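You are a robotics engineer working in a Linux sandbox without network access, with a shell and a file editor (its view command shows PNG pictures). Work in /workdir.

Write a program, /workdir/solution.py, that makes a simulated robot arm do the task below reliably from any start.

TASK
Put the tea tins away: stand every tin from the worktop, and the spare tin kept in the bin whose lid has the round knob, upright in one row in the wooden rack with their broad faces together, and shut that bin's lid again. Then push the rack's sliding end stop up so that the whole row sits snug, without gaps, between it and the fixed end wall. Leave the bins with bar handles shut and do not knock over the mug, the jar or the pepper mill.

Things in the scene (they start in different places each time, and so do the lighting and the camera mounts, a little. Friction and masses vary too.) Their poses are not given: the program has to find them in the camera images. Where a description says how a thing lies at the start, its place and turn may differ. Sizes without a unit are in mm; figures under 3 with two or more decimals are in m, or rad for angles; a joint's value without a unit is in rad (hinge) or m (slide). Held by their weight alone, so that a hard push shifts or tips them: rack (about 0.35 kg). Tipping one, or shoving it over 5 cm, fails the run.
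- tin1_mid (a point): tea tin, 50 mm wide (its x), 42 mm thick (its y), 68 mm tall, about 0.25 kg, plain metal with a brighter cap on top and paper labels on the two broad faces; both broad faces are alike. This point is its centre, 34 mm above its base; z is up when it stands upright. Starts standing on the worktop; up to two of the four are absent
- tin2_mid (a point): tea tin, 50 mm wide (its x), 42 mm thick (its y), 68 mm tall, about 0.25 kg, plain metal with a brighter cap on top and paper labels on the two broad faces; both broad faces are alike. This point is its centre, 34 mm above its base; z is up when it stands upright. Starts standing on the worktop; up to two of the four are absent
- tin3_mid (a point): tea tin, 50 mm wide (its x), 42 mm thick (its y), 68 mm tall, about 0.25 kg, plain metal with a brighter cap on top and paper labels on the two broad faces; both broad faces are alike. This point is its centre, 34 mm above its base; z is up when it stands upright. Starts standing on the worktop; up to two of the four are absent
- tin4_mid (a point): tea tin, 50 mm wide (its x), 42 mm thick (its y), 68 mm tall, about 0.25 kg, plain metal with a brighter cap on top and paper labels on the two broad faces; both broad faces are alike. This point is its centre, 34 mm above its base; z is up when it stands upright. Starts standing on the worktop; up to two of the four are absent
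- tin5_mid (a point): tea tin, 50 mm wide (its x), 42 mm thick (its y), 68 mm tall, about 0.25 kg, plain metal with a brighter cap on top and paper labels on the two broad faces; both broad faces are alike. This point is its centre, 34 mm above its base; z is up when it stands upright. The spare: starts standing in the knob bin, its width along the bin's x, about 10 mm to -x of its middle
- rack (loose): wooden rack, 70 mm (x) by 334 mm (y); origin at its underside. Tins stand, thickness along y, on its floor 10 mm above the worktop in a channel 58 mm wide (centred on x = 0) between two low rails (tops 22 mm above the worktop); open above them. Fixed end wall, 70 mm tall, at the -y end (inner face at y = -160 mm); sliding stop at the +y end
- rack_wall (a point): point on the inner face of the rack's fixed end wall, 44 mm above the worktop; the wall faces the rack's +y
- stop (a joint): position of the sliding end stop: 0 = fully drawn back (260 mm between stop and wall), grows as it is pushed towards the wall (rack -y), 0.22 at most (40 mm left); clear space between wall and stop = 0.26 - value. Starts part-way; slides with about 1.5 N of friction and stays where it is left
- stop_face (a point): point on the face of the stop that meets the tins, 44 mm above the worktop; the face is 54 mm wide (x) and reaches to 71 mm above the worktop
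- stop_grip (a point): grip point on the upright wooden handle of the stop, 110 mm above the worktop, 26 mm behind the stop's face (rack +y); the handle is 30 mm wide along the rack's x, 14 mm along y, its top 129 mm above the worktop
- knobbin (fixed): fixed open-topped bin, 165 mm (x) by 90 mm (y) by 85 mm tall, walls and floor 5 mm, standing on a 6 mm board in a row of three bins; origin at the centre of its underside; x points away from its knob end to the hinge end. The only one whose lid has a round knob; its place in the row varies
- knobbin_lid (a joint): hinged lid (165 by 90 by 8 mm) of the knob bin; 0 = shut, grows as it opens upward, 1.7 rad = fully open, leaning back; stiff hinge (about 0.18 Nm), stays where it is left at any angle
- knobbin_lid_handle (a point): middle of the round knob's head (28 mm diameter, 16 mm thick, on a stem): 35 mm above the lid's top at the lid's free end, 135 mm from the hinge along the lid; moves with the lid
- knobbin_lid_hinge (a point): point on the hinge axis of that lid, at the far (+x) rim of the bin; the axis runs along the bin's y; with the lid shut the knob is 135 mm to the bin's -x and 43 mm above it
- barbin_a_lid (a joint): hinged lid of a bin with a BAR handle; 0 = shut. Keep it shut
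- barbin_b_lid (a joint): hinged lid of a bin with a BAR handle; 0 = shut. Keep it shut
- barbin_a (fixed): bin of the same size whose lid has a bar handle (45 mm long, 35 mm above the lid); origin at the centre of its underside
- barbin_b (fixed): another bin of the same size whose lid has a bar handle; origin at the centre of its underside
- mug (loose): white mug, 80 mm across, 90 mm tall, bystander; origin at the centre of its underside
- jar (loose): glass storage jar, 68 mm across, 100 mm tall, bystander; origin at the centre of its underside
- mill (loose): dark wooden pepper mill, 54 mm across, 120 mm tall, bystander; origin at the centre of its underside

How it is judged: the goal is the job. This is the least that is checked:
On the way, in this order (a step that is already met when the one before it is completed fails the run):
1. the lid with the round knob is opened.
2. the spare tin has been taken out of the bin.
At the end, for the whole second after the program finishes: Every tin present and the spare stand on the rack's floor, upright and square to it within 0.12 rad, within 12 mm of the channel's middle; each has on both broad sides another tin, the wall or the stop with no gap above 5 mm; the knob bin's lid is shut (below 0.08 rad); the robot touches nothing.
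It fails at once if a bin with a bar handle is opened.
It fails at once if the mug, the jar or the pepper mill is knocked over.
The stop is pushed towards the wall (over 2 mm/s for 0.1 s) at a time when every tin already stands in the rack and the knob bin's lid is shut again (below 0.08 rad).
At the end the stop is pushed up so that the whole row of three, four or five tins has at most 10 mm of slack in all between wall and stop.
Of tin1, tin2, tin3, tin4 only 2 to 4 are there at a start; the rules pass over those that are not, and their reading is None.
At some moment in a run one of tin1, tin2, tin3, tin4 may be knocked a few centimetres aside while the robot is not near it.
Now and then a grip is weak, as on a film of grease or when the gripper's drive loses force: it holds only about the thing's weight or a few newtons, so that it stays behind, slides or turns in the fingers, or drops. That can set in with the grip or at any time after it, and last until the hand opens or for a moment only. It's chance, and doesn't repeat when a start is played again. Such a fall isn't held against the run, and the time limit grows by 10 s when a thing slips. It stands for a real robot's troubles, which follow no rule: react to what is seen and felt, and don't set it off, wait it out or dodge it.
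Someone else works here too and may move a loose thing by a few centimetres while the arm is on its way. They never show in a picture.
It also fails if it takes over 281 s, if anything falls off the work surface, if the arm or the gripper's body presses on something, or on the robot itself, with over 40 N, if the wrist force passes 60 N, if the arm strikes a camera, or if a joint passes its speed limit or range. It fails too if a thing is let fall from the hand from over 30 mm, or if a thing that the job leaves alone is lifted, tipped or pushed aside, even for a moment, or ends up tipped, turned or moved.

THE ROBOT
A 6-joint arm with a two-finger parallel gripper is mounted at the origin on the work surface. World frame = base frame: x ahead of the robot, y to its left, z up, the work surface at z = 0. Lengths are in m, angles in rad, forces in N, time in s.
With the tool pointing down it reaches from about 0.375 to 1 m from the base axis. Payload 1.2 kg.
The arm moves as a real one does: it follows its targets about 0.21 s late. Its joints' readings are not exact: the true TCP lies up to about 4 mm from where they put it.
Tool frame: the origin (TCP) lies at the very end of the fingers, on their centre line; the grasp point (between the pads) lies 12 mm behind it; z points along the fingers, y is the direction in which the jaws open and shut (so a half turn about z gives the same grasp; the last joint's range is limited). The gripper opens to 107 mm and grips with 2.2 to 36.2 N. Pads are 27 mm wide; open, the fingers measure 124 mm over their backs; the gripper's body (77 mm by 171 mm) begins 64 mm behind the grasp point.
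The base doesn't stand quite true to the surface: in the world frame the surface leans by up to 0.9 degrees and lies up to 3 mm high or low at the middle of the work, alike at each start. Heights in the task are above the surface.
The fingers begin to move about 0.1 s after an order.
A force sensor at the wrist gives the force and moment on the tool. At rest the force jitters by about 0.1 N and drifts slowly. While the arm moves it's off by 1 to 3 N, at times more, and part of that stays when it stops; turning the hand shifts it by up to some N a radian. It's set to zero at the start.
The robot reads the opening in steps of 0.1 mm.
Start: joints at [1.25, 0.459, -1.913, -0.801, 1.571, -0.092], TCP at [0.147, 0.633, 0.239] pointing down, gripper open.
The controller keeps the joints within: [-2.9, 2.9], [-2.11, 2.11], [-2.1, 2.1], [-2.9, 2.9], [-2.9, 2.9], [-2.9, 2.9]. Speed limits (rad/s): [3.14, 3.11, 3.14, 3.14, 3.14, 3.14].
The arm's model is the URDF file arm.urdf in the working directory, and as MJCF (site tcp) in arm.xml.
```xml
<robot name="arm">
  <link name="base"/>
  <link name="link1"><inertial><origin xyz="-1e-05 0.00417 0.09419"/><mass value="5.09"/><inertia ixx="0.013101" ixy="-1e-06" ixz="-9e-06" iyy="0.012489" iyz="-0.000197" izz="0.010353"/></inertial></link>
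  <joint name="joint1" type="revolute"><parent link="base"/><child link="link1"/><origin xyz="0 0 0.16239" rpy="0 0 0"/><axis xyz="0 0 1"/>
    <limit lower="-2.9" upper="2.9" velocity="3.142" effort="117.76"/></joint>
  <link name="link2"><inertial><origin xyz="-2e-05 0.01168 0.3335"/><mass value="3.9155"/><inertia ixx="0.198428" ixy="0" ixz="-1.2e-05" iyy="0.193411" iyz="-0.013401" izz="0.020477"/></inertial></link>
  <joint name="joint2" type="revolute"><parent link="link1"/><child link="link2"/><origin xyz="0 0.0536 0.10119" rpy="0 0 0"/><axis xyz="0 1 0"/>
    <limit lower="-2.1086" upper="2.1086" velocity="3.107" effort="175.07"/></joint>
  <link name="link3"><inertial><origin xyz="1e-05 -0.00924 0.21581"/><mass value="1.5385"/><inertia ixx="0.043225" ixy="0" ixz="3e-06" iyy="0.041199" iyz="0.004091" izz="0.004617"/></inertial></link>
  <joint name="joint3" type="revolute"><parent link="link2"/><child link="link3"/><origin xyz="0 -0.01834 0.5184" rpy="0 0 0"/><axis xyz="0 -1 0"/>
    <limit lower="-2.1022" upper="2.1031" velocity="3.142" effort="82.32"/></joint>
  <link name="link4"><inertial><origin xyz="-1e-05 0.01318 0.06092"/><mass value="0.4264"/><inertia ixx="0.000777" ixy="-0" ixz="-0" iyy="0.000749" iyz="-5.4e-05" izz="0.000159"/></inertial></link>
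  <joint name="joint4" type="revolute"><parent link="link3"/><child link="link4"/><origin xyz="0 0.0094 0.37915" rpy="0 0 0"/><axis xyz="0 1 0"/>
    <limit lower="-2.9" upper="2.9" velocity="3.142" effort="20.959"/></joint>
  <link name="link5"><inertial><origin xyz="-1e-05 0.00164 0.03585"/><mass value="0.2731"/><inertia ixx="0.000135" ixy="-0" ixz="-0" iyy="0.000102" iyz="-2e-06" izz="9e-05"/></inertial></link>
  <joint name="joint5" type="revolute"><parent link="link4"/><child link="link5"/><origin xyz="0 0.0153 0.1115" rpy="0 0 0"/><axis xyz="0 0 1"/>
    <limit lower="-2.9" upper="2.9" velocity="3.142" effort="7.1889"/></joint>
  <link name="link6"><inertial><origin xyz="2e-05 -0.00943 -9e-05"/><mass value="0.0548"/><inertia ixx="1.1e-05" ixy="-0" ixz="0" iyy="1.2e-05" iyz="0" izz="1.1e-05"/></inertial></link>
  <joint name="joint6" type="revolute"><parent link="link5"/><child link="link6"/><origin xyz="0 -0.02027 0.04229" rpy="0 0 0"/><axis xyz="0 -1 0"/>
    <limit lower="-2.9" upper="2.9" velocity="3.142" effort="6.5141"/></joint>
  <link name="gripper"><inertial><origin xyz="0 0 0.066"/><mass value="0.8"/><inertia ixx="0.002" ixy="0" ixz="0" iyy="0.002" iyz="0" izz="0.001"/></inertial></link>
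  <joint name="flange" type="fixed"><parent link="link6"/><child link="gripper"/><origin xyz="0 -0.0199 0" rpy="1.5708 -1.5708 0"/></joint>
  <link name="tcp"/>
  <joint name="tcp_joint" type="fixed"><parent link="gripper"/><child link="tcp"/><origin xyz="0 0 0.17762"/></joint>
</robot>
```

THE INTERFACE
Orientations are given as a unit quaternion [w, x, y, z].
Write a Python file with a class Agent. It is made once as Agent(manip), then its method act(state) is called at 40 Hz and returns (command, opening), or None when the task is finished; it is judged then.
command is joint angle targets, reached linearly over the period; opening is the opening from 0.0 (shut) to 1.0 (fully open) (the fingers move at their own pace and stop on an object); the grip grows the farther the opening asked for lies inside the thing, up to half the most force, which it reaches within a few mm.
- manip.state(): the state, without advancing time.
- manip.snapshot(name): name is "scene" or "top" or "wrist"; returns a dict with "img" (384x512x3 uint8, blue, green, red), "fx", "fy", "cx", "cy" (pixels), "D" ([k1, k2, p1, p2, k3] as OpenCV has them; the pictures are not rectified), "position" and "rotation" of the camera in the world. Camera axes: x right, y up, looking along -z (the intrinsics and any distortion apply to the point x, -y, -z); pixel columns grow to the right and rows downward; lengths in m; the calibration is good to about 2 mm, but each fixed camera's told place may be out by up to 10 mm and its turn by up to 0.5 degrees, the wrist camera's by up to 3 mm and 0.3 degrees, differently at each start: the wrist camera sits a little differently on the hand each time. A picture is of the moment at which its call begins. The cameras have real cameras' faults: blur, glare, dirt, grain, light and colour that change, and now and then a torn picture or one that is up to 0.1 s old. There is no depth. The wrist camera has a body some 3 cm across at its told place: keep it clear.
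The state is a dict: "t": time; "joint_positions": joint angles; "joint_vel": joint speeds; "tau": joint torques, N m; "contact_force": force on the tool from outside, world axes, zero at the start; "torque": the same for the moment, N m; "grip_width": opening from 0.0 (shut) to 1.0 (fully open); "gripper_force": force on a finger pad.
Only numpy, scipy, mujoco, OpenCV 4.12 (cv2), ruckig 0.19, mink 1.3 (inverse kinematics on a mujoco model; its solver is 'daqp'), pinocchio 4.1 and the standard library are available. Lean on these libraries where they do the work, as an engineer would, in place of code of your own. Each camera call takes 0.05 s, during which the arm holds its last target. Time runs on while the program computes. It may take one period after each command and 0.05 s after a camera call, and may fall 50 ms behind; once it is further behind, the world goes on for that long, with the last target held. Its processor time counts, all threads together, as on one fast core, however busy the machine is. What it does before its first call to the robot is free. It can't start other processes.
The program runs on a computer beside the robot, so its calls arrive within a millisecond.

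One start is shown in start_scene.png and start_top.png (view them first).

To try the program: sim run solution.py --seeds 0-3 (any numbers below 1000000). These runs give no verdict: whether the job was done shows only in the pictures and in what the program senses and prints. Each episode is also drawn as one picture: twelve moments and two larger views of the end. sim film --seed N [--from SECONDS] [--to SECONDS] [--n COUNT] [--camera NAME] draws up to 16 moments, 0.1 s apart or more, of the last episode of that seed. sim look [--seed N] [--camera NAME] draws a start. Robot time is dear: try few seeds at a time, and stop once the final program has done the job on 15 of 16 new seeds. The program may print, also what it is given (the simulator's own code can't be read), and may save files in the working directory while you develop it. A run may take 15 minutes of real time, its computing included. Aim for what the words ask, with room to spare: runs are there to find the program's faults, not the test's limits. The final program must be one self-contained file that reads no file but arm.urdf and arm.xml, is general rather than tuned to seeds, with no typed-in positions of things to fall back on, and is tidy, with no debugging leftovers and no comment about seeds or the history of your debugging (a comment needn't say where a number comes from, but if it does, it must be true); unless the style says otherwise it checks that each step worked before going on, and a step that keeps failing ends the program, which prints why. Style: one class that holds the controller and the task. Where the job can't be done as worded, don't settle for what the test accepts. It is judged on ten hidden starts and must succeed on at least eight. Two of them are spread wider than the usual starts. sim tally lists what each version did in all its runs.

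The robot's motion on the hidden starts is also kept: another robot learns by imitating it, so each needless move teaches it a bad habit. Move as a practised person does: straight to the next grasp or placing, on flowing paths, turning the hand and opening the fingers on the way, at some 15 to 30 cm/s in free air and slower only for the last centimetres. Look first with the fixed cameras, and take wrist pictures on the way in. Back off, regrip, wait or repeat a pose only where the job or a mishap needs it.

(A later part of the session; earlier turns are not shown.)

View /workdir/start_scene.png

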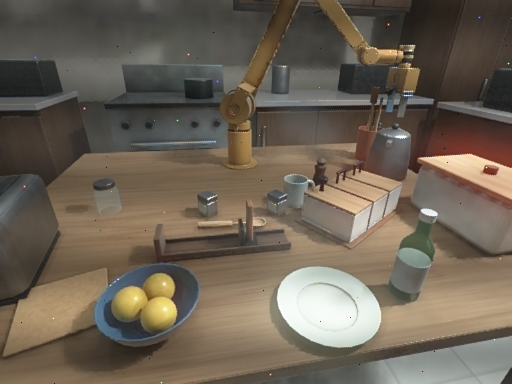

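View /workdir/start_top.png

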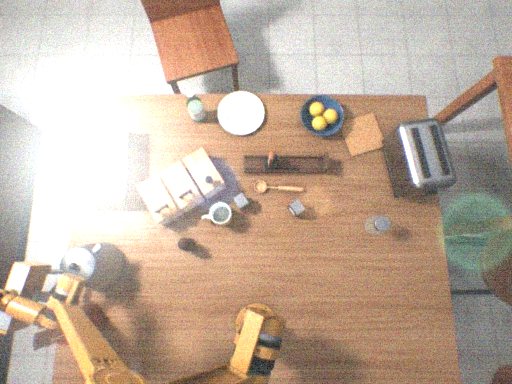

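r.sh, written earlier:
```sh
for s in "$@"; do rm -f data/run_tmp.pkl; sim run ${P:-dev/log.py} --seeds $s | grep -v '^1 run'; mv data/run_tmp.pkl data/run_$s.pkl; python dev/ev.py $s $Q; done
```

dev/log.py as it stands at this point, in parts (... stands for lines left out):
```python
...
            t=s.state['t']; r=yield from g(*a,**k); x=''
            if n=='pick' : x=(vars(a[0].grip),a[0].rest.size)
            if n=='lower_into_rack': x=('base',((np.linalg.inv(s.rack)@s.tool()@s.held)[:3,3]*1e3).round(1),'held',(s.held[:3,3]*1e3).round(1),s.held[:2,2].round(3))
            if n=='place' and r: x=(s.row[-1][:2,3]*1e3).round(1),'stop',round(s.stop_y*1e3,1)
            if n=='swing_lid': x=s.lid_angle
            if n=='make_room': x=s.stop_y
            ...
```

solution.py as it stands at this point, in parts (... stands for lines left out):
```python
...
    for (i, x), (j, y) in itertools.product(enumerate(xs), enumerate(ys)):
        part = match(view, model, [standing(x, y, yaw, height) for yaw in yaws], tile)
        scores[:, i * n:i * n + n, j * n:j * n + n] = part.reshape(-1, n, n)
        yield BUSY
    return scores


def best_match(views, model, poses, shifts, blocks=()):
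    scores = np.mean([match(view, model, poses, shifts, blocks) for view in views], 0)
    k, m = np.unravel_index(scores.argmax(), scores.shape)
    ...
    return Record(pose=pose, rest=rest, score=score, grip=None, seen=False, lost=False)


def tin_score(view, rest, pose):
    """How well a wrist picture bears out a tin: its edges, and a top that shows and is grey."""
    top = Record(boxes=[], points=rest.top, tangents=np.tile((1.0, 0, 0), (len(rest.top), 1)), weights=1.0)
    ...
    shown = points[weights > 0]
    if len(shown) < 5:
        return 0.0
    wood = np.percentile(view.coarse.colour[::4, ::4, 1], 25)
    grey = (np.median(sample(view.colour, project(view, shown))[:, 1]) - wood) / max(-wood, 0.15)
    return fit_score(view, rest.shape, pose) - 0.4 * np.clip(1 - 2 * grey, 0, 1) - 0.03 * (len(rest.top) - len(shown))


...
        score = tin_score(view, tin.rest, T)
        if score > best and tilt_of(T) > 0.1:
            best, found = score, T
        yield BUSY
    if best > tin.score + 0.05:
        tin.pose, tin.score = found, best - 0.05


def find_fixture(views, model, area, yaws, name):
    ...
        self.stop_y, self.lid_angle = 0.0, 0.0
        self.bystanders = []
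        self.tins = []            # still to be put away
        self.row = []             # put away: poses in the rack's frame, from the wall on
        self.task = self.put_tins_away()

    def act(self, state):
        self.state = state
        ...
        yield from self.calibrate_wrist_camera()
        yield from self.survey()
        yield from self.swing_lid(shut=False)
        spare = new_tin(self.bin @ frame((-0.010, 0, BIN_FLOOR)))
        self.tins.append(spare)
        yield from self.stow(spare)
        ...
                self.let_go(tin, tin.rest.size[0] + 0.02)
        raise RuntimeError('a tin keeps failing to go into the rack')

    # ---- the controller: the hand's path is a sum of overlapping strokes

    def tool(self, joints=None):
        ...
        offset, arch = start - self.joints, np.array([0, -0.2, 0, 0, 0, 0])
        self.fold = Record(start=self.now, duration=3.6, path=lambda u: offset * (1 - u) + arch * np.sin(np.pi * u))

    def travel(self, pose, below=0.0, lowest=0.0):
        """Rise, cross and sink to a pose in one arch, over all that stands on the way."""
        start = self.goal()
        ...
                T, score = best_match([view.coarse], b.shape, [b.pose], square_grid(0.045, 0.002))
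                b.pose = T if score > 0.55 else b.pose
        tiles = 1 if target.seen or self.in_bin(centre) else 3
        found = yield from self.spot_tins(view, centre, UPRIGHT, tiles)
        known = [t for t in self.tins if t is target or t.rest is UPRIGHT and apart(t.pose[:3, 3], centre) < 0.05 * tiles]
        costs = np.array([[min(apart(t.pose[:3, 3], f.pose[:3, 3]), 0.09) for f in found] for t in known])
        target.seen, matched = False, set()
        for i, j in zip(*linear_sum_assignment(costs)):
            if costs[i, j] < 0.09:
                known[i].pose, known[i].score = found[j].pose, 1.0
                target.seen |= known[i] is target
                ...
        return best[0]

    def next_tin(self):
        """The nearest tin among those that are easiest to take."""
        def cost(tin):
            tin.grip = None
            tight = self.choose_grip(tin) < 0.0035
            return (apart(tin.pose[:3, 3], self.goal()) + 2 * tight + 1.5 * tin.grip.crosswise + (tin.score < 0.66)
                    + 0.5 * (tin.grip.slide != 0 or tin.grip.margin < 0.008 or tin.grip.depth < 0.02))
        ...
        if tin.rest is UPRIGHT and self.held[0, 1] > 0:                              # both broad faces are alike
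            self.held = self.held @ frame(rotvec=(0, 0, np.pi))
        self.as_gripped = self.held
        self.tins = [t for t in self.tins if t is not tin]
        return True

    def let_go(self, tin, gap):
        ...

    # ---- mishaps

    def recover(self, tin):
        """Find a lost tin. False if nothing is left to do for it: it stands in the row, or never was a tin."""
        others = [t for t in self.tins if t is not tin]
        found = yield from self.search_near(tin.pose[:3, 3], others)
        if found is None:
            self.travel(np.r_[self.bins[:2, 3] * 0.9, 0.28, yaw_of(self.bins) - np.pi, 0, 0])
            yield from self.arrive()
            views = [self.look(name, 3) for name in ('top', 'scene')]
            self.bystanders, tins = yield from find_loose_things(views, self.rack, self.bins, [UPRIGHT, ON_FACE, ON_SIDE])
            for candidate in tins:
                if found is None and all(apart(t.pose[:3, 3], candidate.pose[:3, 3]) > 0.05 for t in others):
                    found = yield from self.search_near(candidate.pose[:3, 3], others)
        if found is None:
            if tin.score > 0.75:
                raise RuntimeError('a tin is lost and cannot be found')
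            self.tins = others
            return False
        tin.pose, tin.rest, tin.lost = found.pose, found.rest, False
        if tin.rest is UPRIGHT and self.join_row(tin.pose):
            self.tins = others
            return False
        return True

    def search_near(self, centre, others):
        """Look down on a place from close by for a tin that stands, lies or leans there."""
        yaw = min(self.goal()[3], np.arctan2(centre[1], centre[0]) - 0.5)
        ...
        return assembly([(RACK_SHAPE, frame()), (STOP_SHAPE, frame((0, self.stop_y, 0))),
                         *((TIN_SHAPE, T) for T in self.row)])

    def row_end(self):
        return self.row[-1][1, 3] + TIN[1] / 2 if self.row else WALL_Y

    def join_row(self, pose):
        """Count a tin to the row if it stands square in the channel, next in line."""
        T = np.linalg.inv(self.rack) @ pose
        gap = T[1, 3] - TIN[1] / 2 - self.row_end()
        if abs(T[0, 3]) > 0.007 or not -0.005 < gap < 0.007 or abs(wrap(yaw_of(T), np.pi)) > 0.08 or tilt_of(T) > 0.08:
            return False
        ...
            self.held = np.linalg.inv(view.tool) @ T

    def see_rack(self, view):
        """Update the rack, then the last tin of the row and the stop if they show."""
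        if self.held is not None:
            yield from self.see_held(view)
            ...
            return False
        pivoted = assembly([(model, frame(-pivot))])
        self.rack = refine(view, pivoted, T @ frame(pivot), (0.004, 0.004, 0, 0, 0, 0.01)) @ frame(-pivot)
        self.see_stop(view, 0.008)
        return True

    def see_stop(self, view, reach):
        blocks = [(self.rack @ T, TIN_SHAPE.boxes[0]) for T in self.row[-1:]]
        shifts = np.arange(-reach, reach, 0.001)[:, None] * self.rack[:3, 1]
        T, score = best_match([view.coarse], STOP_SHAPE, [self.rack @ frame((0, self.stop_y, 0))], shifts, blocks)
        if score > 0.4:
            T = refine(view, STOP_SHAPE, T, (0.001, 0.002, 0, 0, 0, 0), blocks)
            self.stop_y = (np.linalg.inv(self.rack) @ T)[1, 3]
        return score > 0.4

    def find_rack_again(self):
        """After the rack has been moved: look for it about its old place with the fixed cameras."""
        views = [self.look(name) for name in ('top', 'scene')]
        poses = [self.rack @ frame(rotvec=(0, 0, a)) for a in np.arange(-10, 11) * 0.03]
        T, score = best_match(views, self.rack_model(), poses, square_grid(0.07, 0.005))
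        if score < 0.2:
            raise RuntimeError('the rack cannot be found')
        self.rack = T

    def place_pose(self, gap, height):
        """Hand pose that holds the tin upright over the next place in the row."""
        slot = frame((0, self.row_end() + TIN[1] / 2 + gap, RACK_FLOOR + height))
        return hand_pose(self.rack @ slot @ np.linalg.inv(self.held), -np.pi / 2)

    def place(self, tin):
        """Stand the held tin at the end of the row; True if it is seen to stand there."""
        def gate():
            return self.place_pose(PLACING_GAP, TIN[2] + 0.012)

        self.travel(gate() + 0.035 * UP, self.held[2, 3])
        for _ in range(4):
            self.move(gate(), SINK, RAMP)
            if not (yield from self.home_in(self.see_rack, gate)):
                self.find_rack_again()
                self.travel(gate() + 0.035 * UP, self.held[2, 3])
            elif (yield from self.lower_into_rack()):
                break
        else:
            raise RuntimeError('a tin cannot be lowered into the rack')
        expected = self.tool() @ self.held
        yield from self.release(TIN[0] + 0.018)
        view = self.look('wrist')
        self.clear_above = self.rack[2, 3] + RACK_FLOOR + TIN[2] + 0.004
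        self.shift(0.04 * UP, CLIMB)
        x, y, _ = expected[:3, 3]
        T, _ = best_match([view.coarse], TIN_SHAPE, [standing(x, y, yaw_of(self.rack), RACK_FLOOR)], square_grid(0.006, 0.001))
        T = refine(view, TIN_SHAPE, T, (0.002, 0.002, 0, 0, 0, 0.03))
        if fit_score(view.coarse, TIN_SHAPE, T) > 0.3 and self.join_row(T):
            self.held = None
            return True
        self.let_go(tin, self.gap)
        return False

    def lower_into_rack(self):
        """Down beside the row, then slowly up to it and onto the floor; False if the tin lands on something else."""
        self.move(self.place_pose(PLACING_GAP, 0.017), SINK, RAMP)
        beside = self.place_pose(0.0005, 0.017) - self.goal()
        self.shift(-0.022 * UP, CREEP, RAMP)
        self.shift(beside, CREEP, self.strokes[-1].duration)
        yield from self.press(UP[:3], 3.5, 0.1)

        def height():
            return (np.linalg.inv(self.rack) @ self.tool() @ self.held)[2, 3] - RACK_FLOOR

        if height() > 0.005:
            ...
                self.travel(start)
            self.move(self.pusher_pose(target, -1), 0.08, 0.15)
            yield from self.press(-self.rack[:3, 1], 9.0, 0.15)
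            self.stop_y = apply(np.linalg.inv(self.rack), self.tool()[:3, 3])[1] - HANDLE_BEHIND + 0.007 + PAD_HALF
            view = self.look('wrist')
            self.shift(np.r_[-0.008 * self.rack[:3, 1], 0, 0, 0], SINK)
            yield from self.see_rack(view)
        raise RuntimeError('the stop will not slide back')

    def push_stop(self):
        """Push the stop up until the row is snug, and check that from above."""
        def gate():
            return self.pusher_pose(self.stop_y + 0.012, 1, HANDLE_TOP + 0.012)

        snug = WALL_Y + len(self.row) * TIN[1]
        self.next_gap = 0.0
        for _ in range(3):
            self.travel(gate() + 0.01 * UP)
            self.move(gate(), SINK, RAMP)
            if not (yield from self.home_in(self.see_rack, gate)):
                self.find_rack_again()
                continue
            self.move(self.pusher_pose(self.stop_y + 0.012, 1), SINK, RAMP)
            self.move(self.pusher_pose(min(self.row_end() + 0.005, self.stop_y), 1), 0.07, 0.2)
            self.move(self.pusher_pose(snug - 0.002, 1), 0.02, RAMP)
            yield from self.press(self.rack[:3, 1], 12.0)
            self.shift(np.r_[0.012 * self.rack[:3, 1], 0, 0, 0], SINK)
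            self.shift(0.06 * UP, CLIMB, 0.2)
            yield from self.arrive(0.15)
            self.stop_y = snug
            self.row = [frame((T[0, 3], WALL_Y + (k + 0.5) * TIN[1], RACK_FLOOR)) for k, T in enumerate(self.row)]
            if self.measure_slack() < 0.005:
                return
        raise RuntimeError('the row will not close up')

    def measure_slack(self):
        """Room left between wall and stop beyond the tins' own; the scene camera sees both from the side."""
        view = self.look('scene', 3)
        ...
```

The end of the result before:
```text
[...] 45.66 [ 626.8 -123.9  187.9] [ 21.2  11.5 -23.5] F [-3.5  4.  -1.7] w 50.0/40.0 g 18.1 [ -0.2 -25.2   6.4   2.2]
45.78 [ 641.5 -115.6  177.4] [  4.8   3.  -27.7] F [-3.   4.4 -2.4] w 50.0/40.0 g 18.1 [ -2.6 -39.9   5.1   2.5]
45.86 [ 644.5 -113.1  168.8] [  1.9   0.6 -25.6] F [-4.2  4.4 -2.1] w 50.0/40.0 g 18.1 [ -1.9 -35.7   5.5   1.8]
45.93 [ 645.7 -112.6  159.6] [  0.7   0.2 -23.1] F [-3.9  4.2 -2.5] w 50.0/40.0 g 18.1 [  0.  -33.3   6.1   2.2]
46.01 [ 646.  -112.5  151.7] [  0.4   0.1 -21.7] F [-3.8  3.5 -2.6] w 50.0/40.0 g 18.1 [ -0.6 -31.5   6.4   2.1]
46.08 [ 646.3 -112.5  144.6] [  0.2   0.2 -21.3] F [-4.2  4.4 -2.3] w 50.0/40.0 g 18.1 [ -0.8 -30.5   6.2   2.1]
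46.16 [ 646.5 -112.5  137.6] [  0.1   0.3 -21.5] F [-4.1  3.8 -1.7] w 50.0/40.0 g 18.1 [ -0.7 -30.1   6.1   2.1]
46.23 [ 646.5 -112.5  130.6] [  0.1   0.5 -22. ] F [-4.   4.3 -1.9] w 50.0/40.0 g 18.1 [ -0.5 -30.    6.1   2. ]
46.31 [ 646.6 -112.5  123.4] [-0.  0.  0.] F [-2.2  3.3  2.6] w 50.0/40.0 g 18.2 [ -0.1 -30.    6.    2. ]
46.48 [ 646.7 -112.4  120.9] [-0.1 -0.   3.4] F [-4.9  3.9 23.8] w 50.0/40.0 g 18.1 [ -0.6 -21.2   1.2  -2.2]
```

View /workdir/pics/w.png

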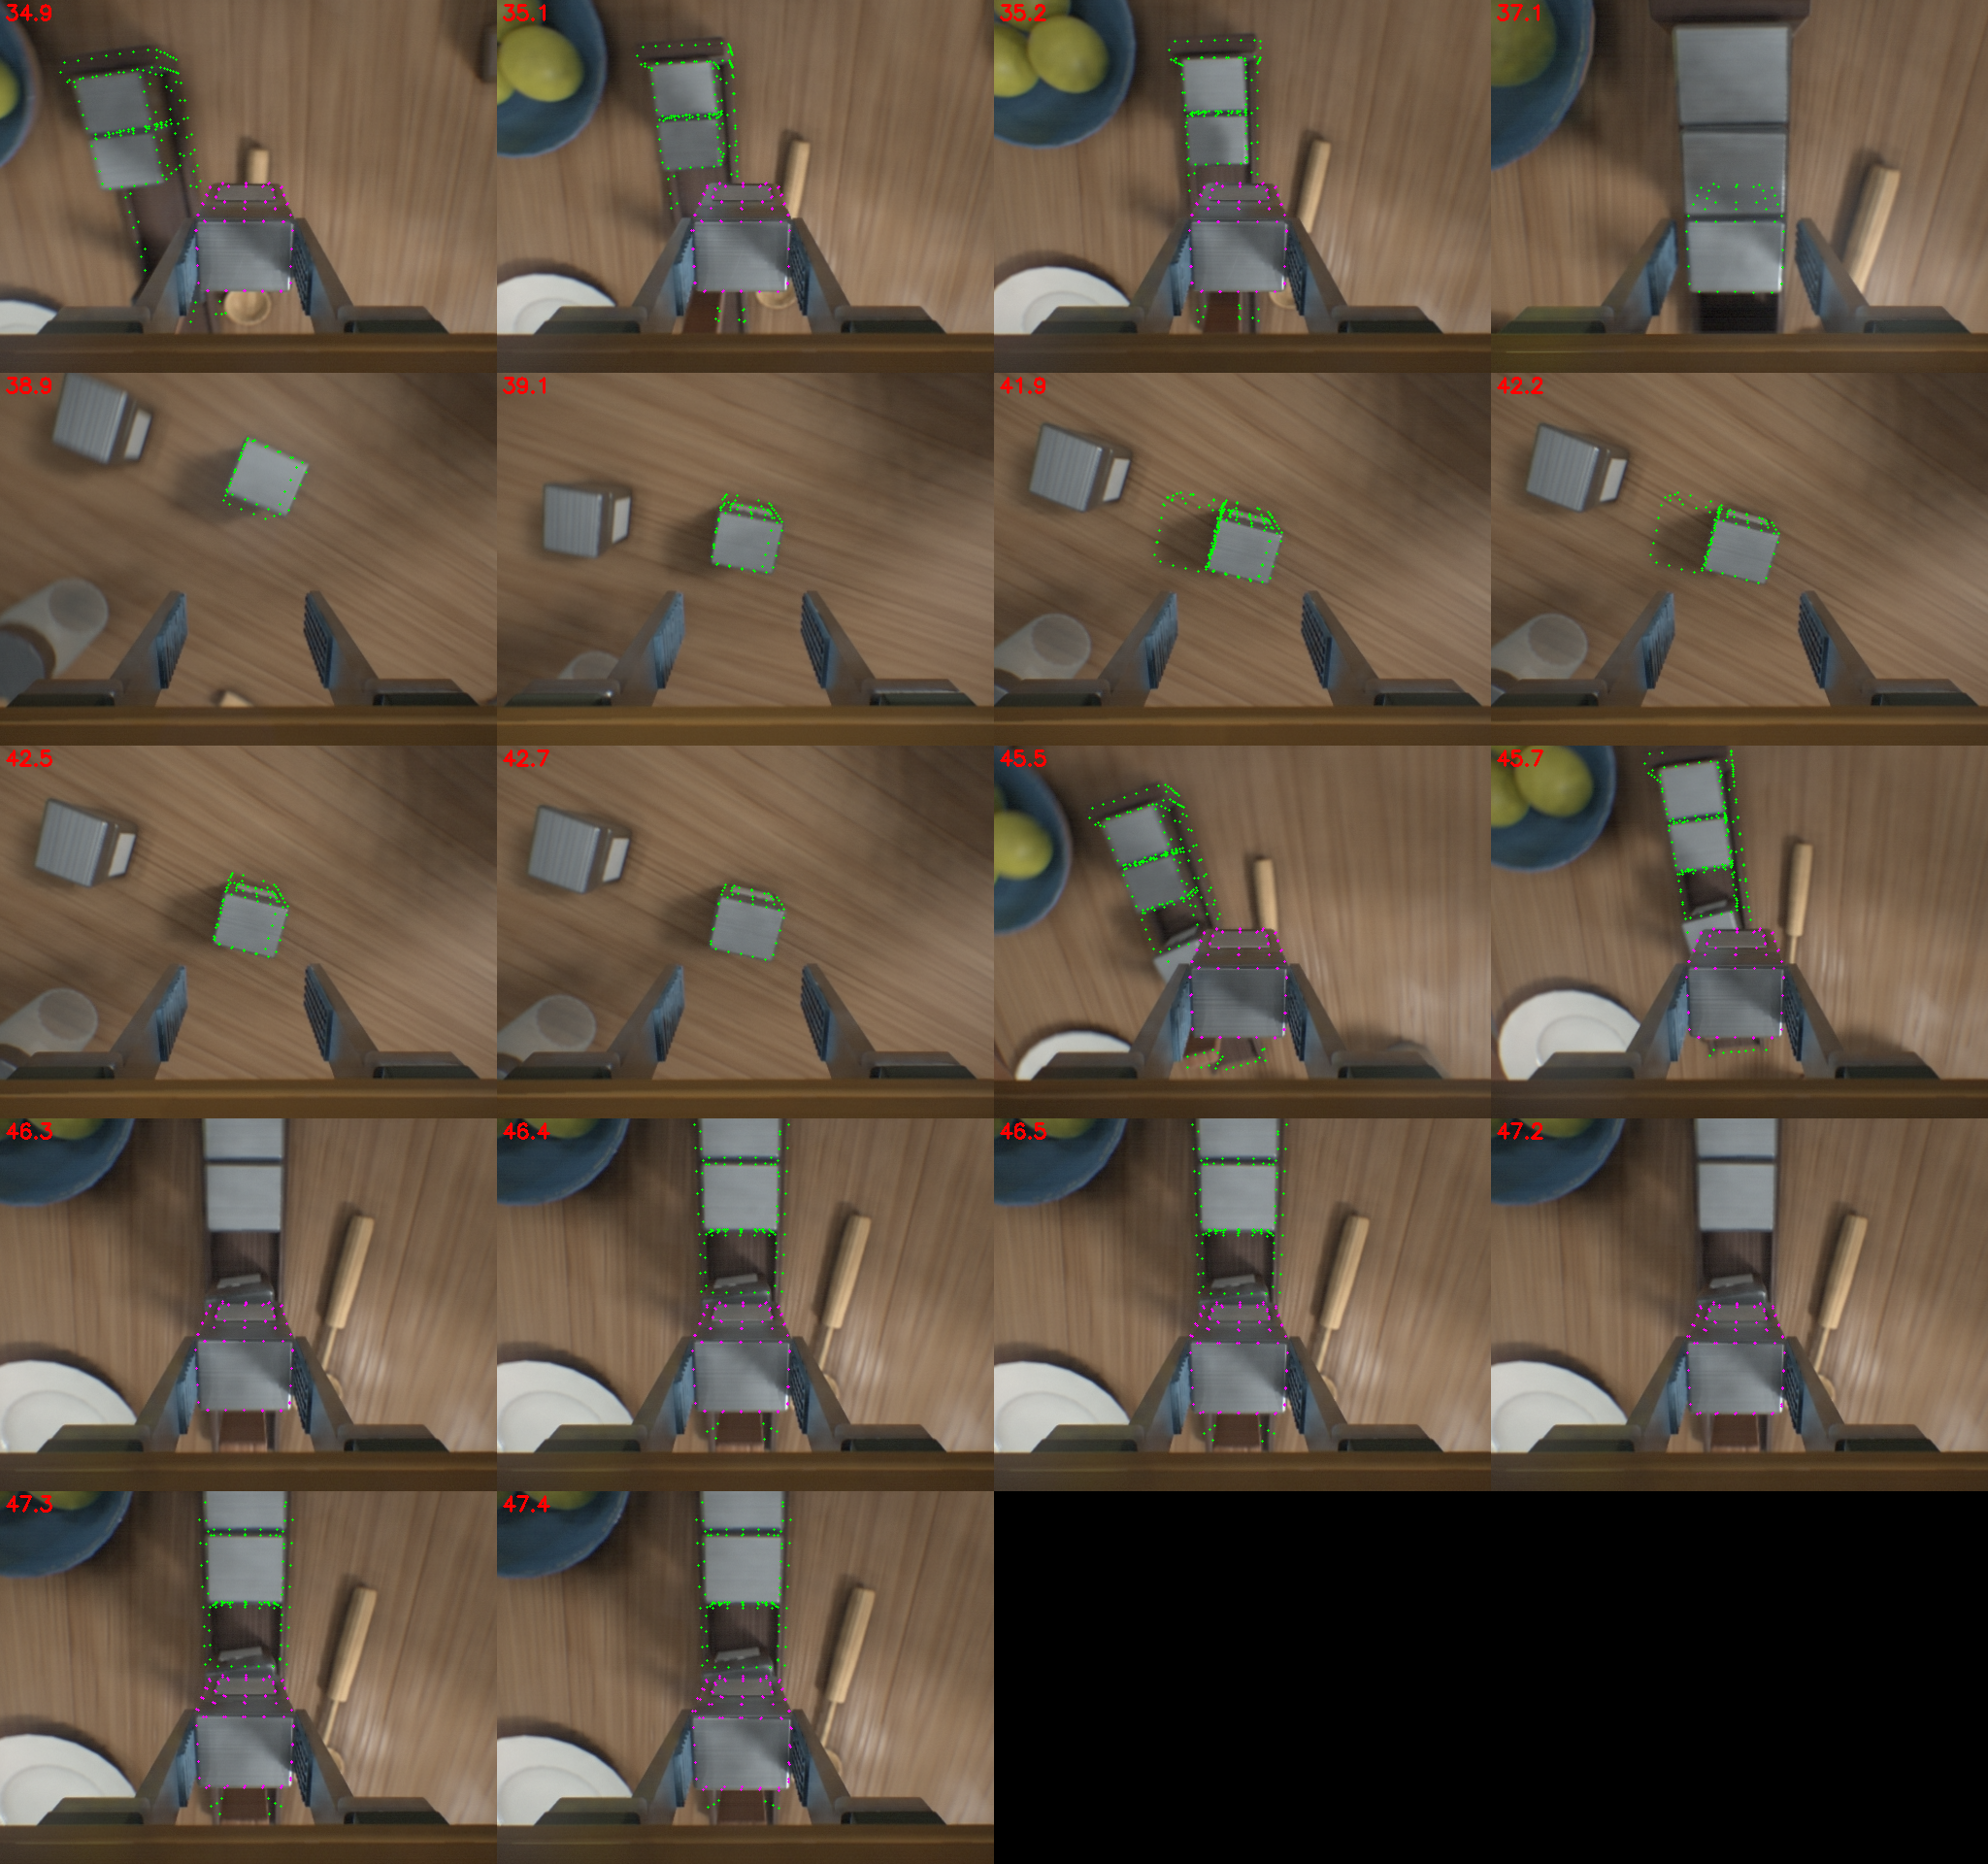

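```bash
cd /workdir; cat > dev/ed.py <<'E'
s=open('/workdir/solution.py').read()
def rep(a,b):
    global s
    assert s.count(a)>=1,a
    s=s.replace(a,b)
def between(a,b,new):
    global s
    i=s.index(a); j=s.index(b,i) if b else len(s); s=s[:i]+new+s[j:]
def save(): open('/workdir/solution.py','w').write(s)
E
cat > dev/p2.py <<'E'
exec(open('dev/ed.py').read())
between("        spare = new_tin(self.bin","    # ---- the controller",'''        self.tins.append(new_tin(self.bin @ frame((-0.010, 0, BIN_FLOOR))))
        yield from self.fill_rack(until=lambda: self.row)
        yield from self.swing_lid(shut=True)
        for _ in range(4):
            yield from self.fill_rack(until=lambda: not self.tins)
            if (yield from self.push_stop()):
                print(f'Done: {len(self.row)} tins stand snug in the rack and the lid is shut.')
                return
        raise RuntimeError('the row will not close up')

    def fill_rack(self, until):
        """Bring tins into the row one by one, from wherever they stand or end up on the way."""
        for _ in range(16):
            for tin in [t for t in self.tins if t.lost]:
                yield from self.recover(tin)
            for tin in sorted(self.tins, key=lambda t: self.in_rack_frame(t.pose)[1, 3]):
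                if tin.rest is UPRIGHT and self.join_row(tin.pose):
                    self.forget(tin)
            if until():
                return
            yield from self.make_room()
            tin = self.next_tin()
            try:
                if not (yield from self.pick(tin)):
                    tin.lost = True
                elif tin.rest is not UPRIGHT or tin.grip.crosswise:
                    yield from self.set_down(tin)
                else:
                    yield from self.place(tin)
            except InterruptedError:
                print(f'A tin slipped from the fingers at {self.now:.1f} s.')
                self.halt()
                self.let_go(tin, tin.grip.width + 0.02)
        raise RuntimeError('the tins keep failing to go into the rack')

    def forget(self, tin):
        self.tins = [t for t in self.tins if t is not tin]

''')
rep("        self.tins = [t for t in self.tins if t is not tin]\n        return True","        self.forget(tin)\n        return True")
rep("def travel(self, pose, below=0.0, lowest=0.0):","def travel(self, pose, below=0.0, lowest=0.085):")
rep("        self.row = []             # put away: poses in the rack's frame, from the wall on\n","        self.row = []             # put away: poses in the rack's frame, from the wall on\n        self.broken_at = None     # first place in the row where the last picture missed its tin\n")
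rep("        found = yield from self.spot_tins(view, centre, UPRIGHT, tiles)\n","        found = [f for f in (yield from self.spot_tins(view, centre, UPRIGHT, tiles)) if f.score > 0.5]\n")
rep("            if costs[i, j] < 0.09:","            if costs[i, j] < (0.09 if found[j].score > 0.6 else 0.025):")
rep('''        """The nearest tin among those that are easiest to take."""
        def cost(tin):
            tin.grip = None
''','''        """The spare first, then any tin astray in the rack, then the nearest of those easiest to take."""
        def cost(tin):
            x, y, _ = self.in_rack_frame(tin.pose)[:3, 3]
            if self.in_bin(tin.pose[:3, 3]):
                return -2.0
            if abs(x) < 0.055 and -0.17 < y < self.stop_y:
                return y - 1.0
            tin.grip = None
''')
between("    def recover","    def search_near",'''    def recover(self, tin):
        """Find a lost tin: near where it was last, or else with the fixed cameras."""
        others = [t for t in self.tins if not t.lost]
        found = yield from self.search_near(tin.pose[:3, 3], others)
        if found is None:
            self.travel(np.r_[self.bins[:2, 3] * 0.9, 0.28, yaw_of(self.bins) - np.pi, 0, 0])
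            yield from self.arrive()
            views = [self.look(name, 3) for name in ('top', 'scene')]
            self.bystanders, tins = yield from find_loose_things(views, self.rack, self.bins, [UPRIGHT, ON_FACE, ON_SIDE])
            for candidate in tins:
                if found is None and all(apart(t.pose[:3, 3], candidate.pose[:3, 3]) > 0.05 for t in others):
                    found = yield from self.search_near(candidate.pose[:3, 3], others)
        if found is not None:
            tin.pose, tin.rest, tin.lost = found.pose, found.rest, False
        elif tin.score > 0.72:
            raise RuntimeError('a tin is lost and cannot be found')
        else:
            self.forget(tin)      # only ever a doubtful sighting

''')
rep('''    def row_end(self):''','''    def in_rack_frame(self, pose):
        return np.linalg.inv(self.rack) @ pose

    def row_end(self):''')
rep("T = np.linalg.inv(self.rack) @ pose\n","T = self.in_rack_frame(pose)\n")
rep("(np.linalg.inv(self.rack) @ self.tool() @ self.held)[2, 3]","self.in_rack_frame(self.tool() @ self.held)[2, 3]")
rep("(np.linalg.inv(self.rack) @ T)[1, 3]","self.in_rack_frame(T)[1, 3]")
rep("apply(np.linalg.inv(self.rack), self.tool()[:3, 3])[1]","self.in_rack_frame(self.tool())[1, 3]")
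rep('"""Update the rack, then the last tin of the row and the stop if they show."""','"""Update the rack, the stop and the row; False if the rack or a tin of the row is not where it was."""')
rep('''        yield BUSY
        if score < 0.3:
            return False
''','''        yield BUSY
        self.broken_at = None
        if score < 0.3:
            return False
''')
rep('''        self.see_stop(view, 0.008)
        return True
''','''        self.see_stop(view, 0.008)
        for k, T in enumerate(self.row):
            yield BUSY
            others = [(self.rack @ U, TIN_SHAPE.boxes[0]) for U in self.row if U is not T]
            if len(shown_top(view, UPRIGHT, self.rack @ T)) >= 6:
                seen = self.see_racked_tin(view, *(self.rack @ T)[:2, 3], others)
                if seen is None or abs(wrap(yaw_of(seen) - yaw_of(self.rack), np.pi)) > 0.1:
                    self.broken_at = k
                    return False
                seen = self.in_rack_frame(seen)
                if apart(seen[:3, 3], T[:3, 3]) > 0.0015:
                    self.row[k] = frame((*seen[:2, 3], RACK_FLOOR))
        return True

    def see_racked_tin(self, view, x, y, blocks):
        """Pose of a tin that stands in the channel within a few millimetres of a place, if there is one."""
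        T = standing(x, y, yaw_of(self.rack), RACK_FLOOR)
        T, _ = best_match([view.coarse], TIN_SHAPE, [T], square_grid(0.006, 0.001), blocks)
        T = refine(view, TIN_SHAPE, T, (0.002, 0.002, 0, 0, 0, 0.04), blocks)
        return T if tin_score(view, UPRIGHT, T, blocks) > 0.42 else None

    def break_up_row(self):
        """Take the tins from a knocked one onward off the row, to be found and put back."""
        print(f'The row was found disturbed at {self.now:.1f} s.')
        for T in self.row[self.broken_at:]:
            self.tins.append(new_tin(self.rack @ T))
            self.tins[-1].lost = True
        self.row, self.broken_at = self.row[:self.broken_at], None
''')
between("def tin_score","    wood = np.percentile",'''def shown_top(view, rest, pose):
    """Those of nine points on a tin's top that a picture shows."""
    top = Record(boxes=[], points=rest.top, tangents=np.tile((1.0, 0, 0), (len(rest.top), 1)), weights=1.0)
    points, _, weights = outline(view, top, pose[None])
    return points[weights > 0]


def tin_score(view, rest, pose, blocks=()):
    """How well a wrist picture bears out a tin: its edges, and a top that shows and is grey."""
    shown = shown_top(view, rest, pose)
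    if len(shown) < 5:
        return 0.0
''')
rep("fit_score(view, rest.shape, pose) - 0.4","fit_score(view, rest.shape, pose, blocks) - 0.4")
between("    def place(self","    def lower_into_rack",'''    def place(self, tin):
        """Stand the held tin at the end of the row and check that it stands there."""
        def gate():
            return self.place_pose(PLACING_GAP, TIN[2] + 0.014)

        for _ in range(4):
            self.travel(gate() + 0.033 * UP, self.held[2, 3])
            self.move(gate(), SINK, RAMP)
            seen = yield from self.home_in(self.see_rack, gate)
            if self.broken_at is not None:
                self.break_up_row()
                break
            elif not seen:
                self.find_rack_again()
            elif self.stop_y - self.row_end() < TIN[1] + 1.75 * PLACING_GAP:
                break
            elif (yield from self.lower_into_rack()):
                yield from self.leave_in_rack(tin)
                return
        yield from self.set_down(tin)

    def leave_in_rack(self, tin):
        x, y, _ = (self.tool() @ self.held)[:3, 3]
        self.let_go(tin, TIN[0] + 0.018)
        yield from self.pause(0.24)
        view = self.look('wrist')
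        self.clear_above = self.rack[2, 3] + RACK_FLOOR + TIN[2] + 0.004
        self.shift(0.04 * UP, CLIMB)
        T = self.see_racked_tin(view, x, y, [(self.rack @ U, TIN_SHAPE.boxes[0]) for U in self.row])
        if T is not None and self.join_row(T):
            self.forget(tin)

''')
between("    def push_stop","    def measure_slack",'''    def push_stop(self):
        """Push the stop up against the row; True if the row is then seen to be snug."""
        def gate():
            return self.pusher_pose(self.stop_y + 0.012, 1, HANDLE_TOP + 0.012)

        snug = WALL_Y + len(self.row) * TIN[1]
        self.next_gap = 0.0
        self.travel(gate() + 0.01 * UP)
        self.move(gate(), SINK, RAMP)
        if not (yield from self.home_in(self.see_rack, gate)):
            self.find_rack_again() if self.broken_at is None else self.break_up_row()
            return False
        self.move(self.pusher_pose(self.stop_y + 0.012, 1), SINK, RAMP)
        self.move(self.pusher_pose(min(self.row_end() + 0.005, self.stop_y), 1), 0.07, 0.2)
        self.move(self.pusher_pose(snug - 0.002, 1), 0.02, RAMP)
        yield from self.press(self.rack[:3, 1], 12.0)
        self.shift(np.r_[0.012 * self.rack[:3, 1], 0, 0, 0], SINK)
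        self.shift(0.05 * UP, CLIMB, 0.2)
        yield from self.arrive(0.1)
        self.stop_y = snug
        self.row = [frame((T[0, 3], WALL_Y + (k + 0.5) * TIN[1], RACK_FLOOR)) for k, T in enumerate(self.row)]
        return self.measure_slack() < 0.005

''')
save()
E
python dev/p2.py; sed -i "s/if n=='place' and r:/if n=='place' and s.row:/" dev/log.py; Q=1 bash dev/r.sh 1 0 6
```

```text
seed 1: stopped at 76.40 s: the program stopped with an error, or used up its computing time (76.4 s, 0.2 s of it while the program computed)
  peaks (forces smoothed over 0.04 s; joint_speed as a share of its limit): {'wrist_N': 34.86, 'joint_speed': 0.46}; upsets: ['tin3 knocked at 41.4 s']
  printed:
    Traceback (most recent call last):
      File "/workdir/dev/log.py", line 51, in act
        s.w(0,(st,r,time.process_time()-t0,s.tool(),s.tool(r[0]) if r else s.tool()))
        ~~~^^^^^^^^^^^^^^^^^^^^^^^^^^^^^^^^^^^^^^^^^^^^^^^^^^^^^^^^^^^^^^^^^^^^^^^^^^
      File "/workdir/dev/log.py", line 43, in w
        def w(s,k,x): pickle.dump((k,x),s.f); s.f.flush()
                                              ~~~~~~~~~^^
    OSError: [Errno 27] File too large
    Traceback (most recent call last):
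      File "/workdir/dev/log.py", line 48, in act
        try: r=super().act(st)
               ~~~~~~~~~~~^^^^
      File "<string>", line 569, in act
      File "/workdir/dev/log.py", line 32, in whole
        yield from s.put_tins_away()
      File "<string>", line 590, in put_tins_away
      File "<string>", line 614, in fill_rack
      File "/workdir/dev/log.py", line 19, in f
        t=s.state['t']; r=yield from g(*a,**k); x=''
                          ^^^^^^^^^^^^^^^^^^^^
      File "<string>", line 1302, in place
      File "/workdir/dev/log.py", line 19, in f
        t=s.state['t']; r=yield from g(*a,**k); x=''
                          ^^^^^^^^^^^^^^^^^^^^
      File "<string>", line 799, in home_in
      File "/workdir/dev/log.py", line 45, in look
        v=super().look(name,count); v.id=s.nv; s.nv+=1; s.w(2,dict(name=name,t=s.state['t'],raw=v.raw,K=v.K,R=v.R,eye=v.eye,blocks=v.blocks,tool=s.tool(),held=s.held)); return v
                                                        ~~~^^^^^^^^^^^^^^^^^^^^^^^^^^^^^^^^^^^^^^^^^^^^^^^^^^^^^^^^^^^^^^^^^^^^^^^^^^^^^^^^^^^^^^^^^^^^^^^^^^^^^^^^^^^^
      File "/workdir/dev/log.py", line 43, in w
        def w(s,k,x): pickle.dump((k,x),s.f); s.f.flush()
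                      ~~~~~~~~~~~^^^^^^^^^^^
    OSError: [Errno 27] File too large
    
    Exception ignored in: <_io.BufferedWriter name='/workdir/data/run_tmp.pkl'>
    OSError: [Errno 27] File too large
seed 1 drawn, picture: /workdir/pics/film_62_1.png
    12.40 pick 3.70s True ({'crosswise': False, 'width': 0.05, 'lean': 0.0, 'depth': 0.022, 'margin': 0.008, 'slide': 0}, ([0.05 , 0.042, 0.068]))
    26.85 pick 3.15s True ({'crosswise': False, 'width': 0.05, 'lean': 0.0, 'depth': 0.022, 'margin': 0.008, 'slide': 0}, ([0.05 , 0.042, 0.068]))
    34.30 pick 2.80s True ({'crosswise': False, 'width': 0.05, 'lean': 0.0, 'depth': 0.022, 'margin': 0.008, 'slide': 0}, ([0.05 , 0.042, 0.068]))
    40.98 pick 3.30s True ({'crosswise': False, 'width': 0.05, 'lean': 0.0, 'depth': 0.022, 'margin': 0.008, 'slide': 0}, ([0.05 , 0.042, 0.068]))
    44.08 lower_into_rack 0.68s False ('base', ([-0.2, -9.7, 76.5]), 'held', ([ 0.2, -0.3, 45.9]), ([-0.002, -0.008]))
    45.52 lower_into_rack 0.70s False ('base', ([-0.3, -9.3, 73.8]), 'held', ([-0.3, -0.1, 45.7]), ([-0.004, -0.003]))
    47.00 lower_into_rack 0.73s False ('base', ([-0.2, -8.5, 71. ]), 'held', ([-0.7, -0. , 45.5]), ([-0.008, -0.002]))
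    48.42 lower_into_rack 0.67s False ('base', ([ 0. , -8.8, 76.3]), 'held', ([ 1. , -0.1, 37.6]), ([ 0.002, -0.012]))
    52.40 set_down 3.98s None 
    53.95 search_near (([0.05 , 0.042, 0.068]), False, np.float32(0.88), ([ 0.368, -0.155, -0.   ]), (0.0))
    53.95 recover 1.55s None 
    55.67 pick 1.72s True ({'crosswise': False, 'width': 0.05, 'lean': 0.0, 'depth': 0.022, 'margin': 0.008, 'slide': 0}, ([0.05 , 0.042, 0.068]))
    58.58 lower_into_rack 0.68s False ('base', ([ 0.3, -8.9, 76.2]), 'held', ([ 0.3, -0.3, 46.1]), ([ 0.001, -0.007]))
    60.00 lower_into_rack 0.70s False ('base', ([-0.5, -8.2, 73.6]), 'held', ([-0.2, -0.1, 45.8]), ([-0.001, -0.003]))
    61.45 lower_into_rack 0.73s False ('base', ([-0.2, -8. , 70.7]), 'held', ([-0.4, -0.1, 45.8]), ([-0.005, -0.002]))
    62.88 lower_into_rack 0.67s False ('base', ([ 0.1, -8.1, 76.7]), 'held', ([ 1.5, -0.2, 37.3]), ([ 0.   , -0.014]))
    66.88 set_down 4.00s None 
    68.40 search_near (([0.05 , 0.042, 0.068]), False, np.float32(0.87), ([ 0.368, -0.154, -0.   ]), (0.0))
    68.40 recover 1.53s None 
    70.12 pick 1.72s True ({'crosswise': False, 'width': 0.05, 'lean': 0.0, 'depth': 0.022, 'margin': 0.008, 'slide': 0}, ([0.05 , 0.042, 0.068]))
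    73.03 lower_into_rack 0.68s False ('base', ([ 1.4, -8.9, 76.1]), 'held', ([ 0.2, -0.3, 46.1]), ([ 0.002, -0.007]))
    74.65 lower_into_rack 0.70s False ('base', ([-0.2, -9.3, 73.6]), 'held', ([-0.1, -0.1, 45.9]), ([-0.001, -0.003]))
    76.12 lower_into_rack 0.72s False ('base', ([-0.5, -8.8, 71.2]), 'held', ([-0.4, -0. , 45.7]), ([-0.005, -0.003]))
    cpu [0.032, 0.033, 0.037, 0.076]
seed 0: stopped at 86.27 s: the program stopped with an error, or used up its computing time (86.27 s, 0.22 s of it while the program computed)
  peaks (forces smoothed over 0.04 s; joint_speed as a share of its limit): {'wrist_N': 30.57, 'joint_speed': 0.45}
  printed:
    Traceback (most recent call last):
      File "/workdir/dev/log.py", line 51, in act
        s.w(0,(st,r,time.process_time()-t0,s.tool(),s.tool(r[0]) if r else s.tool()))
        ~~~^^^^^^^^^^^^^^^^^^^^^^^^^^^^^^^^^^^^^^^^^^^^^^^^^^^^^^^^^^^^^^^^^^^^^^^^^^
      File "/workdir/dev/log.py", line 43, in w
        def w(s,k,x): pickle.dump((k,x),s.f); s.f.flush()
                                              ~~~~~~~~~^^
    OSError: [Errno 27] File too large
    A tin slipped from the fingers at 29.4 s.
    A tin slipped from the fingers at 60.4 s.
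    Traceback (most recent call last):
      File "/workdir/dev/log.py", line 48, in act
        try: r=super().act(st)
               ~~~~~~~~~~~^^^^
      File "<string>", line 569, in act
      File "/workdir/dev/log.py", line 32, in whole
        yield from s.put_tins_away()
      File "<string>", line 590, in put_tins_away
      File "<string>", line 614, in fill_rack
      File "/workdir/dev/log.py", line 19, in f
        t=s.state['t']; r=yield from g(*a,**k); x=''
                          ^^^^^^^^^^^^^^^^^^^^
      File "<string>", line 1302, in place
      File "/workdir/dev/log.py", line 19, in f
        t=s.state['t']; r=yield from g(*a,**k); x=''
                          ^^^^^^^^^^^^^^^^^^^^
      File "<string>", line 799, in home_in
      File "/workdir/dev/log.py", line 45, in look
        v=super().look(name,count); v.id=s.nv; s.nv+=1; s.w(2,dict(name=name,t=s.state['t'],raw=v.raw,K=v.K,R=v.R,eye=v.eye,blocks=v.blocks,tool=s.tool(),held=s.held)); return v
                                                        ~~~^^^^^^^^^^^^^^^^^^^^^^^^^^^^^^^^^^^^^^^^^^^^^^^^^^^^^^^^^^^^^^^^^^^^^^^^^^^^^^^^^^^^^^^^^^^^^^^^^^^^^^^^^^^^
      File "/workdir/dev/log.py", line 43, in w
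        def w(s,k,x): pickle.dump((k,x),s.f); s.f.flush()
                      ~~~~~~~~~~~^^^^^^^^^^^
    OSError: [Errno 27] File too large
    
    Exception ignored in: <_io.BufferedWriter name='/workdir/data/run_tmp.pkl'>
    OSError: [Errno 27] File too large
seed 0 drawn, picture: /workdir/pics/film_63_0.png
    13.82 pick 3.30s True ({'crosswise': False, 'width': 0.05, 'lean': 0.0, 'depth': 0.022, 'margin': 0.008, 'slide': 0}, ([0.05 , 0.042, 0.068]))
    28.87 pick 3.05s True ({'crosswise': False, 'width': 0.05, 'lean': 0.0, 'depth': 0.022, 'margin': 0.008, 'slide': 0}, ([0.05 , 0.042, 0.068]))
    30.32 search_near (([0.05 , 0.042, 0.068]), False, np.float32(0.78), ([0.509, 0.03 , 0.   ]), (0.0))
    30.32 recover 0.88s None 
    32.04 pick 1.72s True ({'crosswise': False, 'width': 0.05, 'lean': 0.0, 'depth': 0.022, 'margin': 0.008, 'slide': 0}, ([0.05 , 0.042, 0.068]))
    35.77 lower_into_rack 1.38s False ('base', ([ -0.4, -94.7,  18.1]), 'held', ([-0.5,  0.1, 46.3]), ([-0.001,  0.   ]))
    41.32 pick 2.77s True ({'crosswise': False, 'width': 0.05, 'lean': 0.0, 'depth': 0.022, 'margin': 0.008, 'slide': 0}, ([0.05 , 0.042, 0.068]))
    44.32 lower_into_rack 1.35s False ('base', ([  3.2, -28.7,  25.9]), 'held', ([-22.8,  -3.7,  41.8]), ([0.388, 0.05 ]))
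    47.37 lower_into_rack 1.33s False ('base', ([ -0.4, -51.8,  23.1]), 'held', ([ 2.3,  0.2, 44.5]), ([-0.018, -0.015]))
    49.92 lower_into_rack 1.32s False ('base', ([ -0.3, -51.6,  23. ]), 'held', ([ 2.2,  0.3, 44.4]), ([-0.018, -0.015]))
    52.44 lower_into_rack 1.32s False ('base', ([ -0.2, -51.7,  22.9]), 'held', ([ 2.3,  0.3, 44.4]), ([-0.018, -0.014]))
    56.54 set_down 4.10s None 
    58.14 search_near (([0.05 , 0.042, 0.068]), False, np.float32(0.77), ([ 0.414, -0.28 , -0.001]), (0.0))
    58.14 recover 1.60s None 
    59.87 pick 1.73s True ({'crosswise': False, 'width': 0.05, 'lean': 0.0, 'depth': 0.022, 'margin': 0.008, 'slide': 0}, ([0.05 , 0.042, 0.068]))
    61.29 search_near (([0.05 , 0.042, 0.068]), False, np.float32(0.81), ([ 0.414, -0.28 , -0.001]), (0.0))
    61.29 recover 0.85s None 
    63.02 pick 1.73s True ({'crosswise': False, 'width': 0.05, 'lean': 0.0, 'depth': 0.022, 'margin': 0.008, 'slide': 0}, ([0.05 , 0.042, 0.068]))
    66.32 lower_into_rack 1.38s False ('base', ([ -0.5, -51.3,  20.6]), 'held', ([ 0. ,  0. , 46.7]), ([0.005, 0.001]))
    68.97 lower_into_rack 1.38s False ('base', ([ -0.5, -51.3,  20.5]), 'held', ([-0.1,  0.1, 46.6]), ([0.004, 0.002]))
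    71.62 lower_into_rack 1.38s False ('base', ([ -0.6, -51.4,  20.5]), 'held', ([ 0.1,  0.1, 46.5]), ([0.004, 0.002]))
    74.24 lower_into_rack 1.38s False ('base', ([ -0.5, -51.3,  20.5]), 'held', ([-0. ,  0. , 46.5]), ([0.004, 0.002]))
    78.44 set_down 4.20s None 
    79.99 search_near (([0.05 , 0.042, 0.068]), False, np.float32(0.77), ([ 0.413, -0.282, -0.001]), (0.0))
    79.99 recover 1.55s None 
    81.74 pick 1.75s True ({'crosswise': False, 'width': 0.05, 'lean': 0.0, 'depth': 0.022, 'margin': 0.008, 'slide': 0}, ([0.05 , 0.042, 0.068]))
    85.04 lower_into_rack 1.38s False ('base', ([ -0.3, -51.3,  21. ]), 'held', ([-0. , -0.1, 46.3]), ([ 0.005, -0.001]))
    cpu [0.034, 0.036, 0.043, 0.082]
seed 6: stopped at 69.78 s: the program stopped with an error, or used up its computing time (69.78 s, 0.35 s of it while the program computed)
  peaks (forces smoothed over 0.04 s; joint_speed as a share of its limit): {'wrist_N': 32.27, 'joint_speed': 0.49}; upsets: ['tin1 knocked at 20.4 s']
  printed:
    Traceback (most recent call last):
      File "/workdir/dev/log.py", line 51, in act
        s.w(0,(st,r,time.process_time()-t0,s.tool(),s.tool(r[0]) if r else s.tool()))
        ~~~^^^^^^^^^^^^^^^^^^^^^^^^^^^^^^^^^^^^^^^^^^^^^^^^^^^^^^^^^^^^^^^^^^^^^^^^^^
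      File "/workdir/dev/log.py", line 43, in w
        def w(s,k,x): pickle.dump((k,x),s.f); s.f.flush()
                                              ~~~~~~~~~^^
    OSError: [Errno 27] File too large
    Traceback (most recent call last):
      File "/workdir/dev/log.py", line 48, in act
        try: r=super().act(st)
               ~~~~~~~~~~~^^^^
      File "<string>", line 569, in act
      File "/workdir/dev/log.py", line 32, in whole
        yield from s.put_tins_away()
      File "<string>", line 590, in put_tins_away
      File "<string>", line 614, in fill_rack
      File "/workdir/dev/log.py", line 19, in f
        t=s.state['t']; r=yield from g(*a,**k); x=''
                          ^^^^^^^^^^^^^^^^^^^^
      File "<string>", line 1302, in place
      File "/workdir/dev/log.py", line 19, in f
        t=s.state['t']; r=yield from g(*a,**k); x=''
                          ^^^^^^^^^^^^^^^^^^^^
      File "<string>", line 799, in home_in
      File "/workdir/dev/log.py", line 45, in look
        v=super().look(name,count); v.id=s.nv; s.nv+=1; s.w(2,dict(name=name,t=s.state['t'],raw=v.raw,K=v.K,R=v.R,eye=v.eye,blocks=v.blocks,tool=s.tool(),held=s.held)); return v
                                                        ~~~^^^^^^^^^^^^^^^^^^^^^^^^^^^^^^^^^^^^^^^^^^^^^^^^^^^^^^^^^^^^^^^^^^^^^^^^^^^^^^^^^^^^^^^^^^^^^^^^^^^^^^^^^^^^
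      File "/workdir/dev/log.py", line 43, in w
        def w(s,k,x): pickle.dump((k,x),s.f); s.f.flush()
                      ~~~~~~~~~~~^^^^^^^^^^^
    OSError: [Errno 27] File too large
    
    Exception ignored in: <_io.BufferedWriter name='/workdir/data/run_tmp.pkl'>
    OSError: [Errno 27] File too large
seed 6 drawn, picture: /workdir/pics/film_64_6.png
    12.42 pick 3.62s True ({'crosswise': False, 'width': 0.05, 'lean': 0.0, 'depth': 0.022, 'margin': 0.008, 'slide': 0}, ([0.05 , 0.042, 0.068]))
    26.99 pick 3.20s True ({'crosswise': False, 'width': 0.05, 'lean': 0.0, 'depth': 0.022, 'margin': 0.008, 'slide': 0}, ([0.05 , 0.042, 0.068]))
    31.77 lower_into_rack 1.38s False ('base', ([ -0.1, -96.2,  20.8]), 'held', ([-0.7, -0.2, 46. ]), ([-0.004, -0.   ]))
    33.42 home_in 1.65s False 
    35.18 home_in 1.77s False 
    36.25 lower_into_rack 0.17s False ('base', ([  0.6, -88.8,  93.7]), 'held', ([-19.1,  -0.3,  18.6]), ([ 0.382, -0.011]))
    39.38 set_down 3.12s None 
    40.90 search_near (([0.05 , 0.042, 0.068]), False, np.float32(0.77), ([ 0.361, -0.206, -0.001]), (0.0))
    40.90 recover 1.52s None 
    42.98 pick 2.08s True ({'crosswise': False, 'width': 0.05, 'lean': 0.0, 'depth': 0.022, 'margin': 0.008, 'slide': 0}, ([0.05 , 0.042, 0.068]))
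    46.23 lower_into_rack 1.38s False ('base', ([ -0.1, -96.7,  18.4]), 'held', ([-0.5, -0.3, 46.2]), ([-0.001, -0.002]))
    47.88 lower_into_rack 0.62s False ('base', ([   3.7, -101.6,   86.5]), 'held', ([-19.6,  -7.7,  26. ]), ([0.384, 0.124]))
    49.35 lower_into_rack 0.50s False ('base', ([  0.8, -92.3,  86.3]), 'held', ([-20. ,  -7.9,  25.6]), ([0.385, 0.121]))
    50.40 lower_into_rack 0.55s False ('base', ([ -1.2, -92.1,  84.9]), 'held', ([-20.2,  -7.8,  25.7]), ([0.385, 0.122]))
    53.67 set_down 3.27s None 
    55.23 search_near (([0.05 , 0.042, 0.068]), False, np.float32(0.76), ([ 0.333, -0.247, -0.001]), (0.0))
    55.23 recover 1.55s None 
    57.33 pick 2.10s True ({'crosswise': False, 'width': 0.05, 'lean': 0.0, 'depth': 0.022, 'margin': 0.008, 'slide': 0}, ([0.05 , 0.042, 0.068]))
    67.80 pick 3.40s True ({'crosswise': False, 'width': 0.05, 'lean': 0.0, 'depth': 0.022, 'margin': 0.008, 'slide': 0}, ([0.05 , 0.042, 0.068]))
    cpu [0.042, 0.092, 0.182, 0.187]
```

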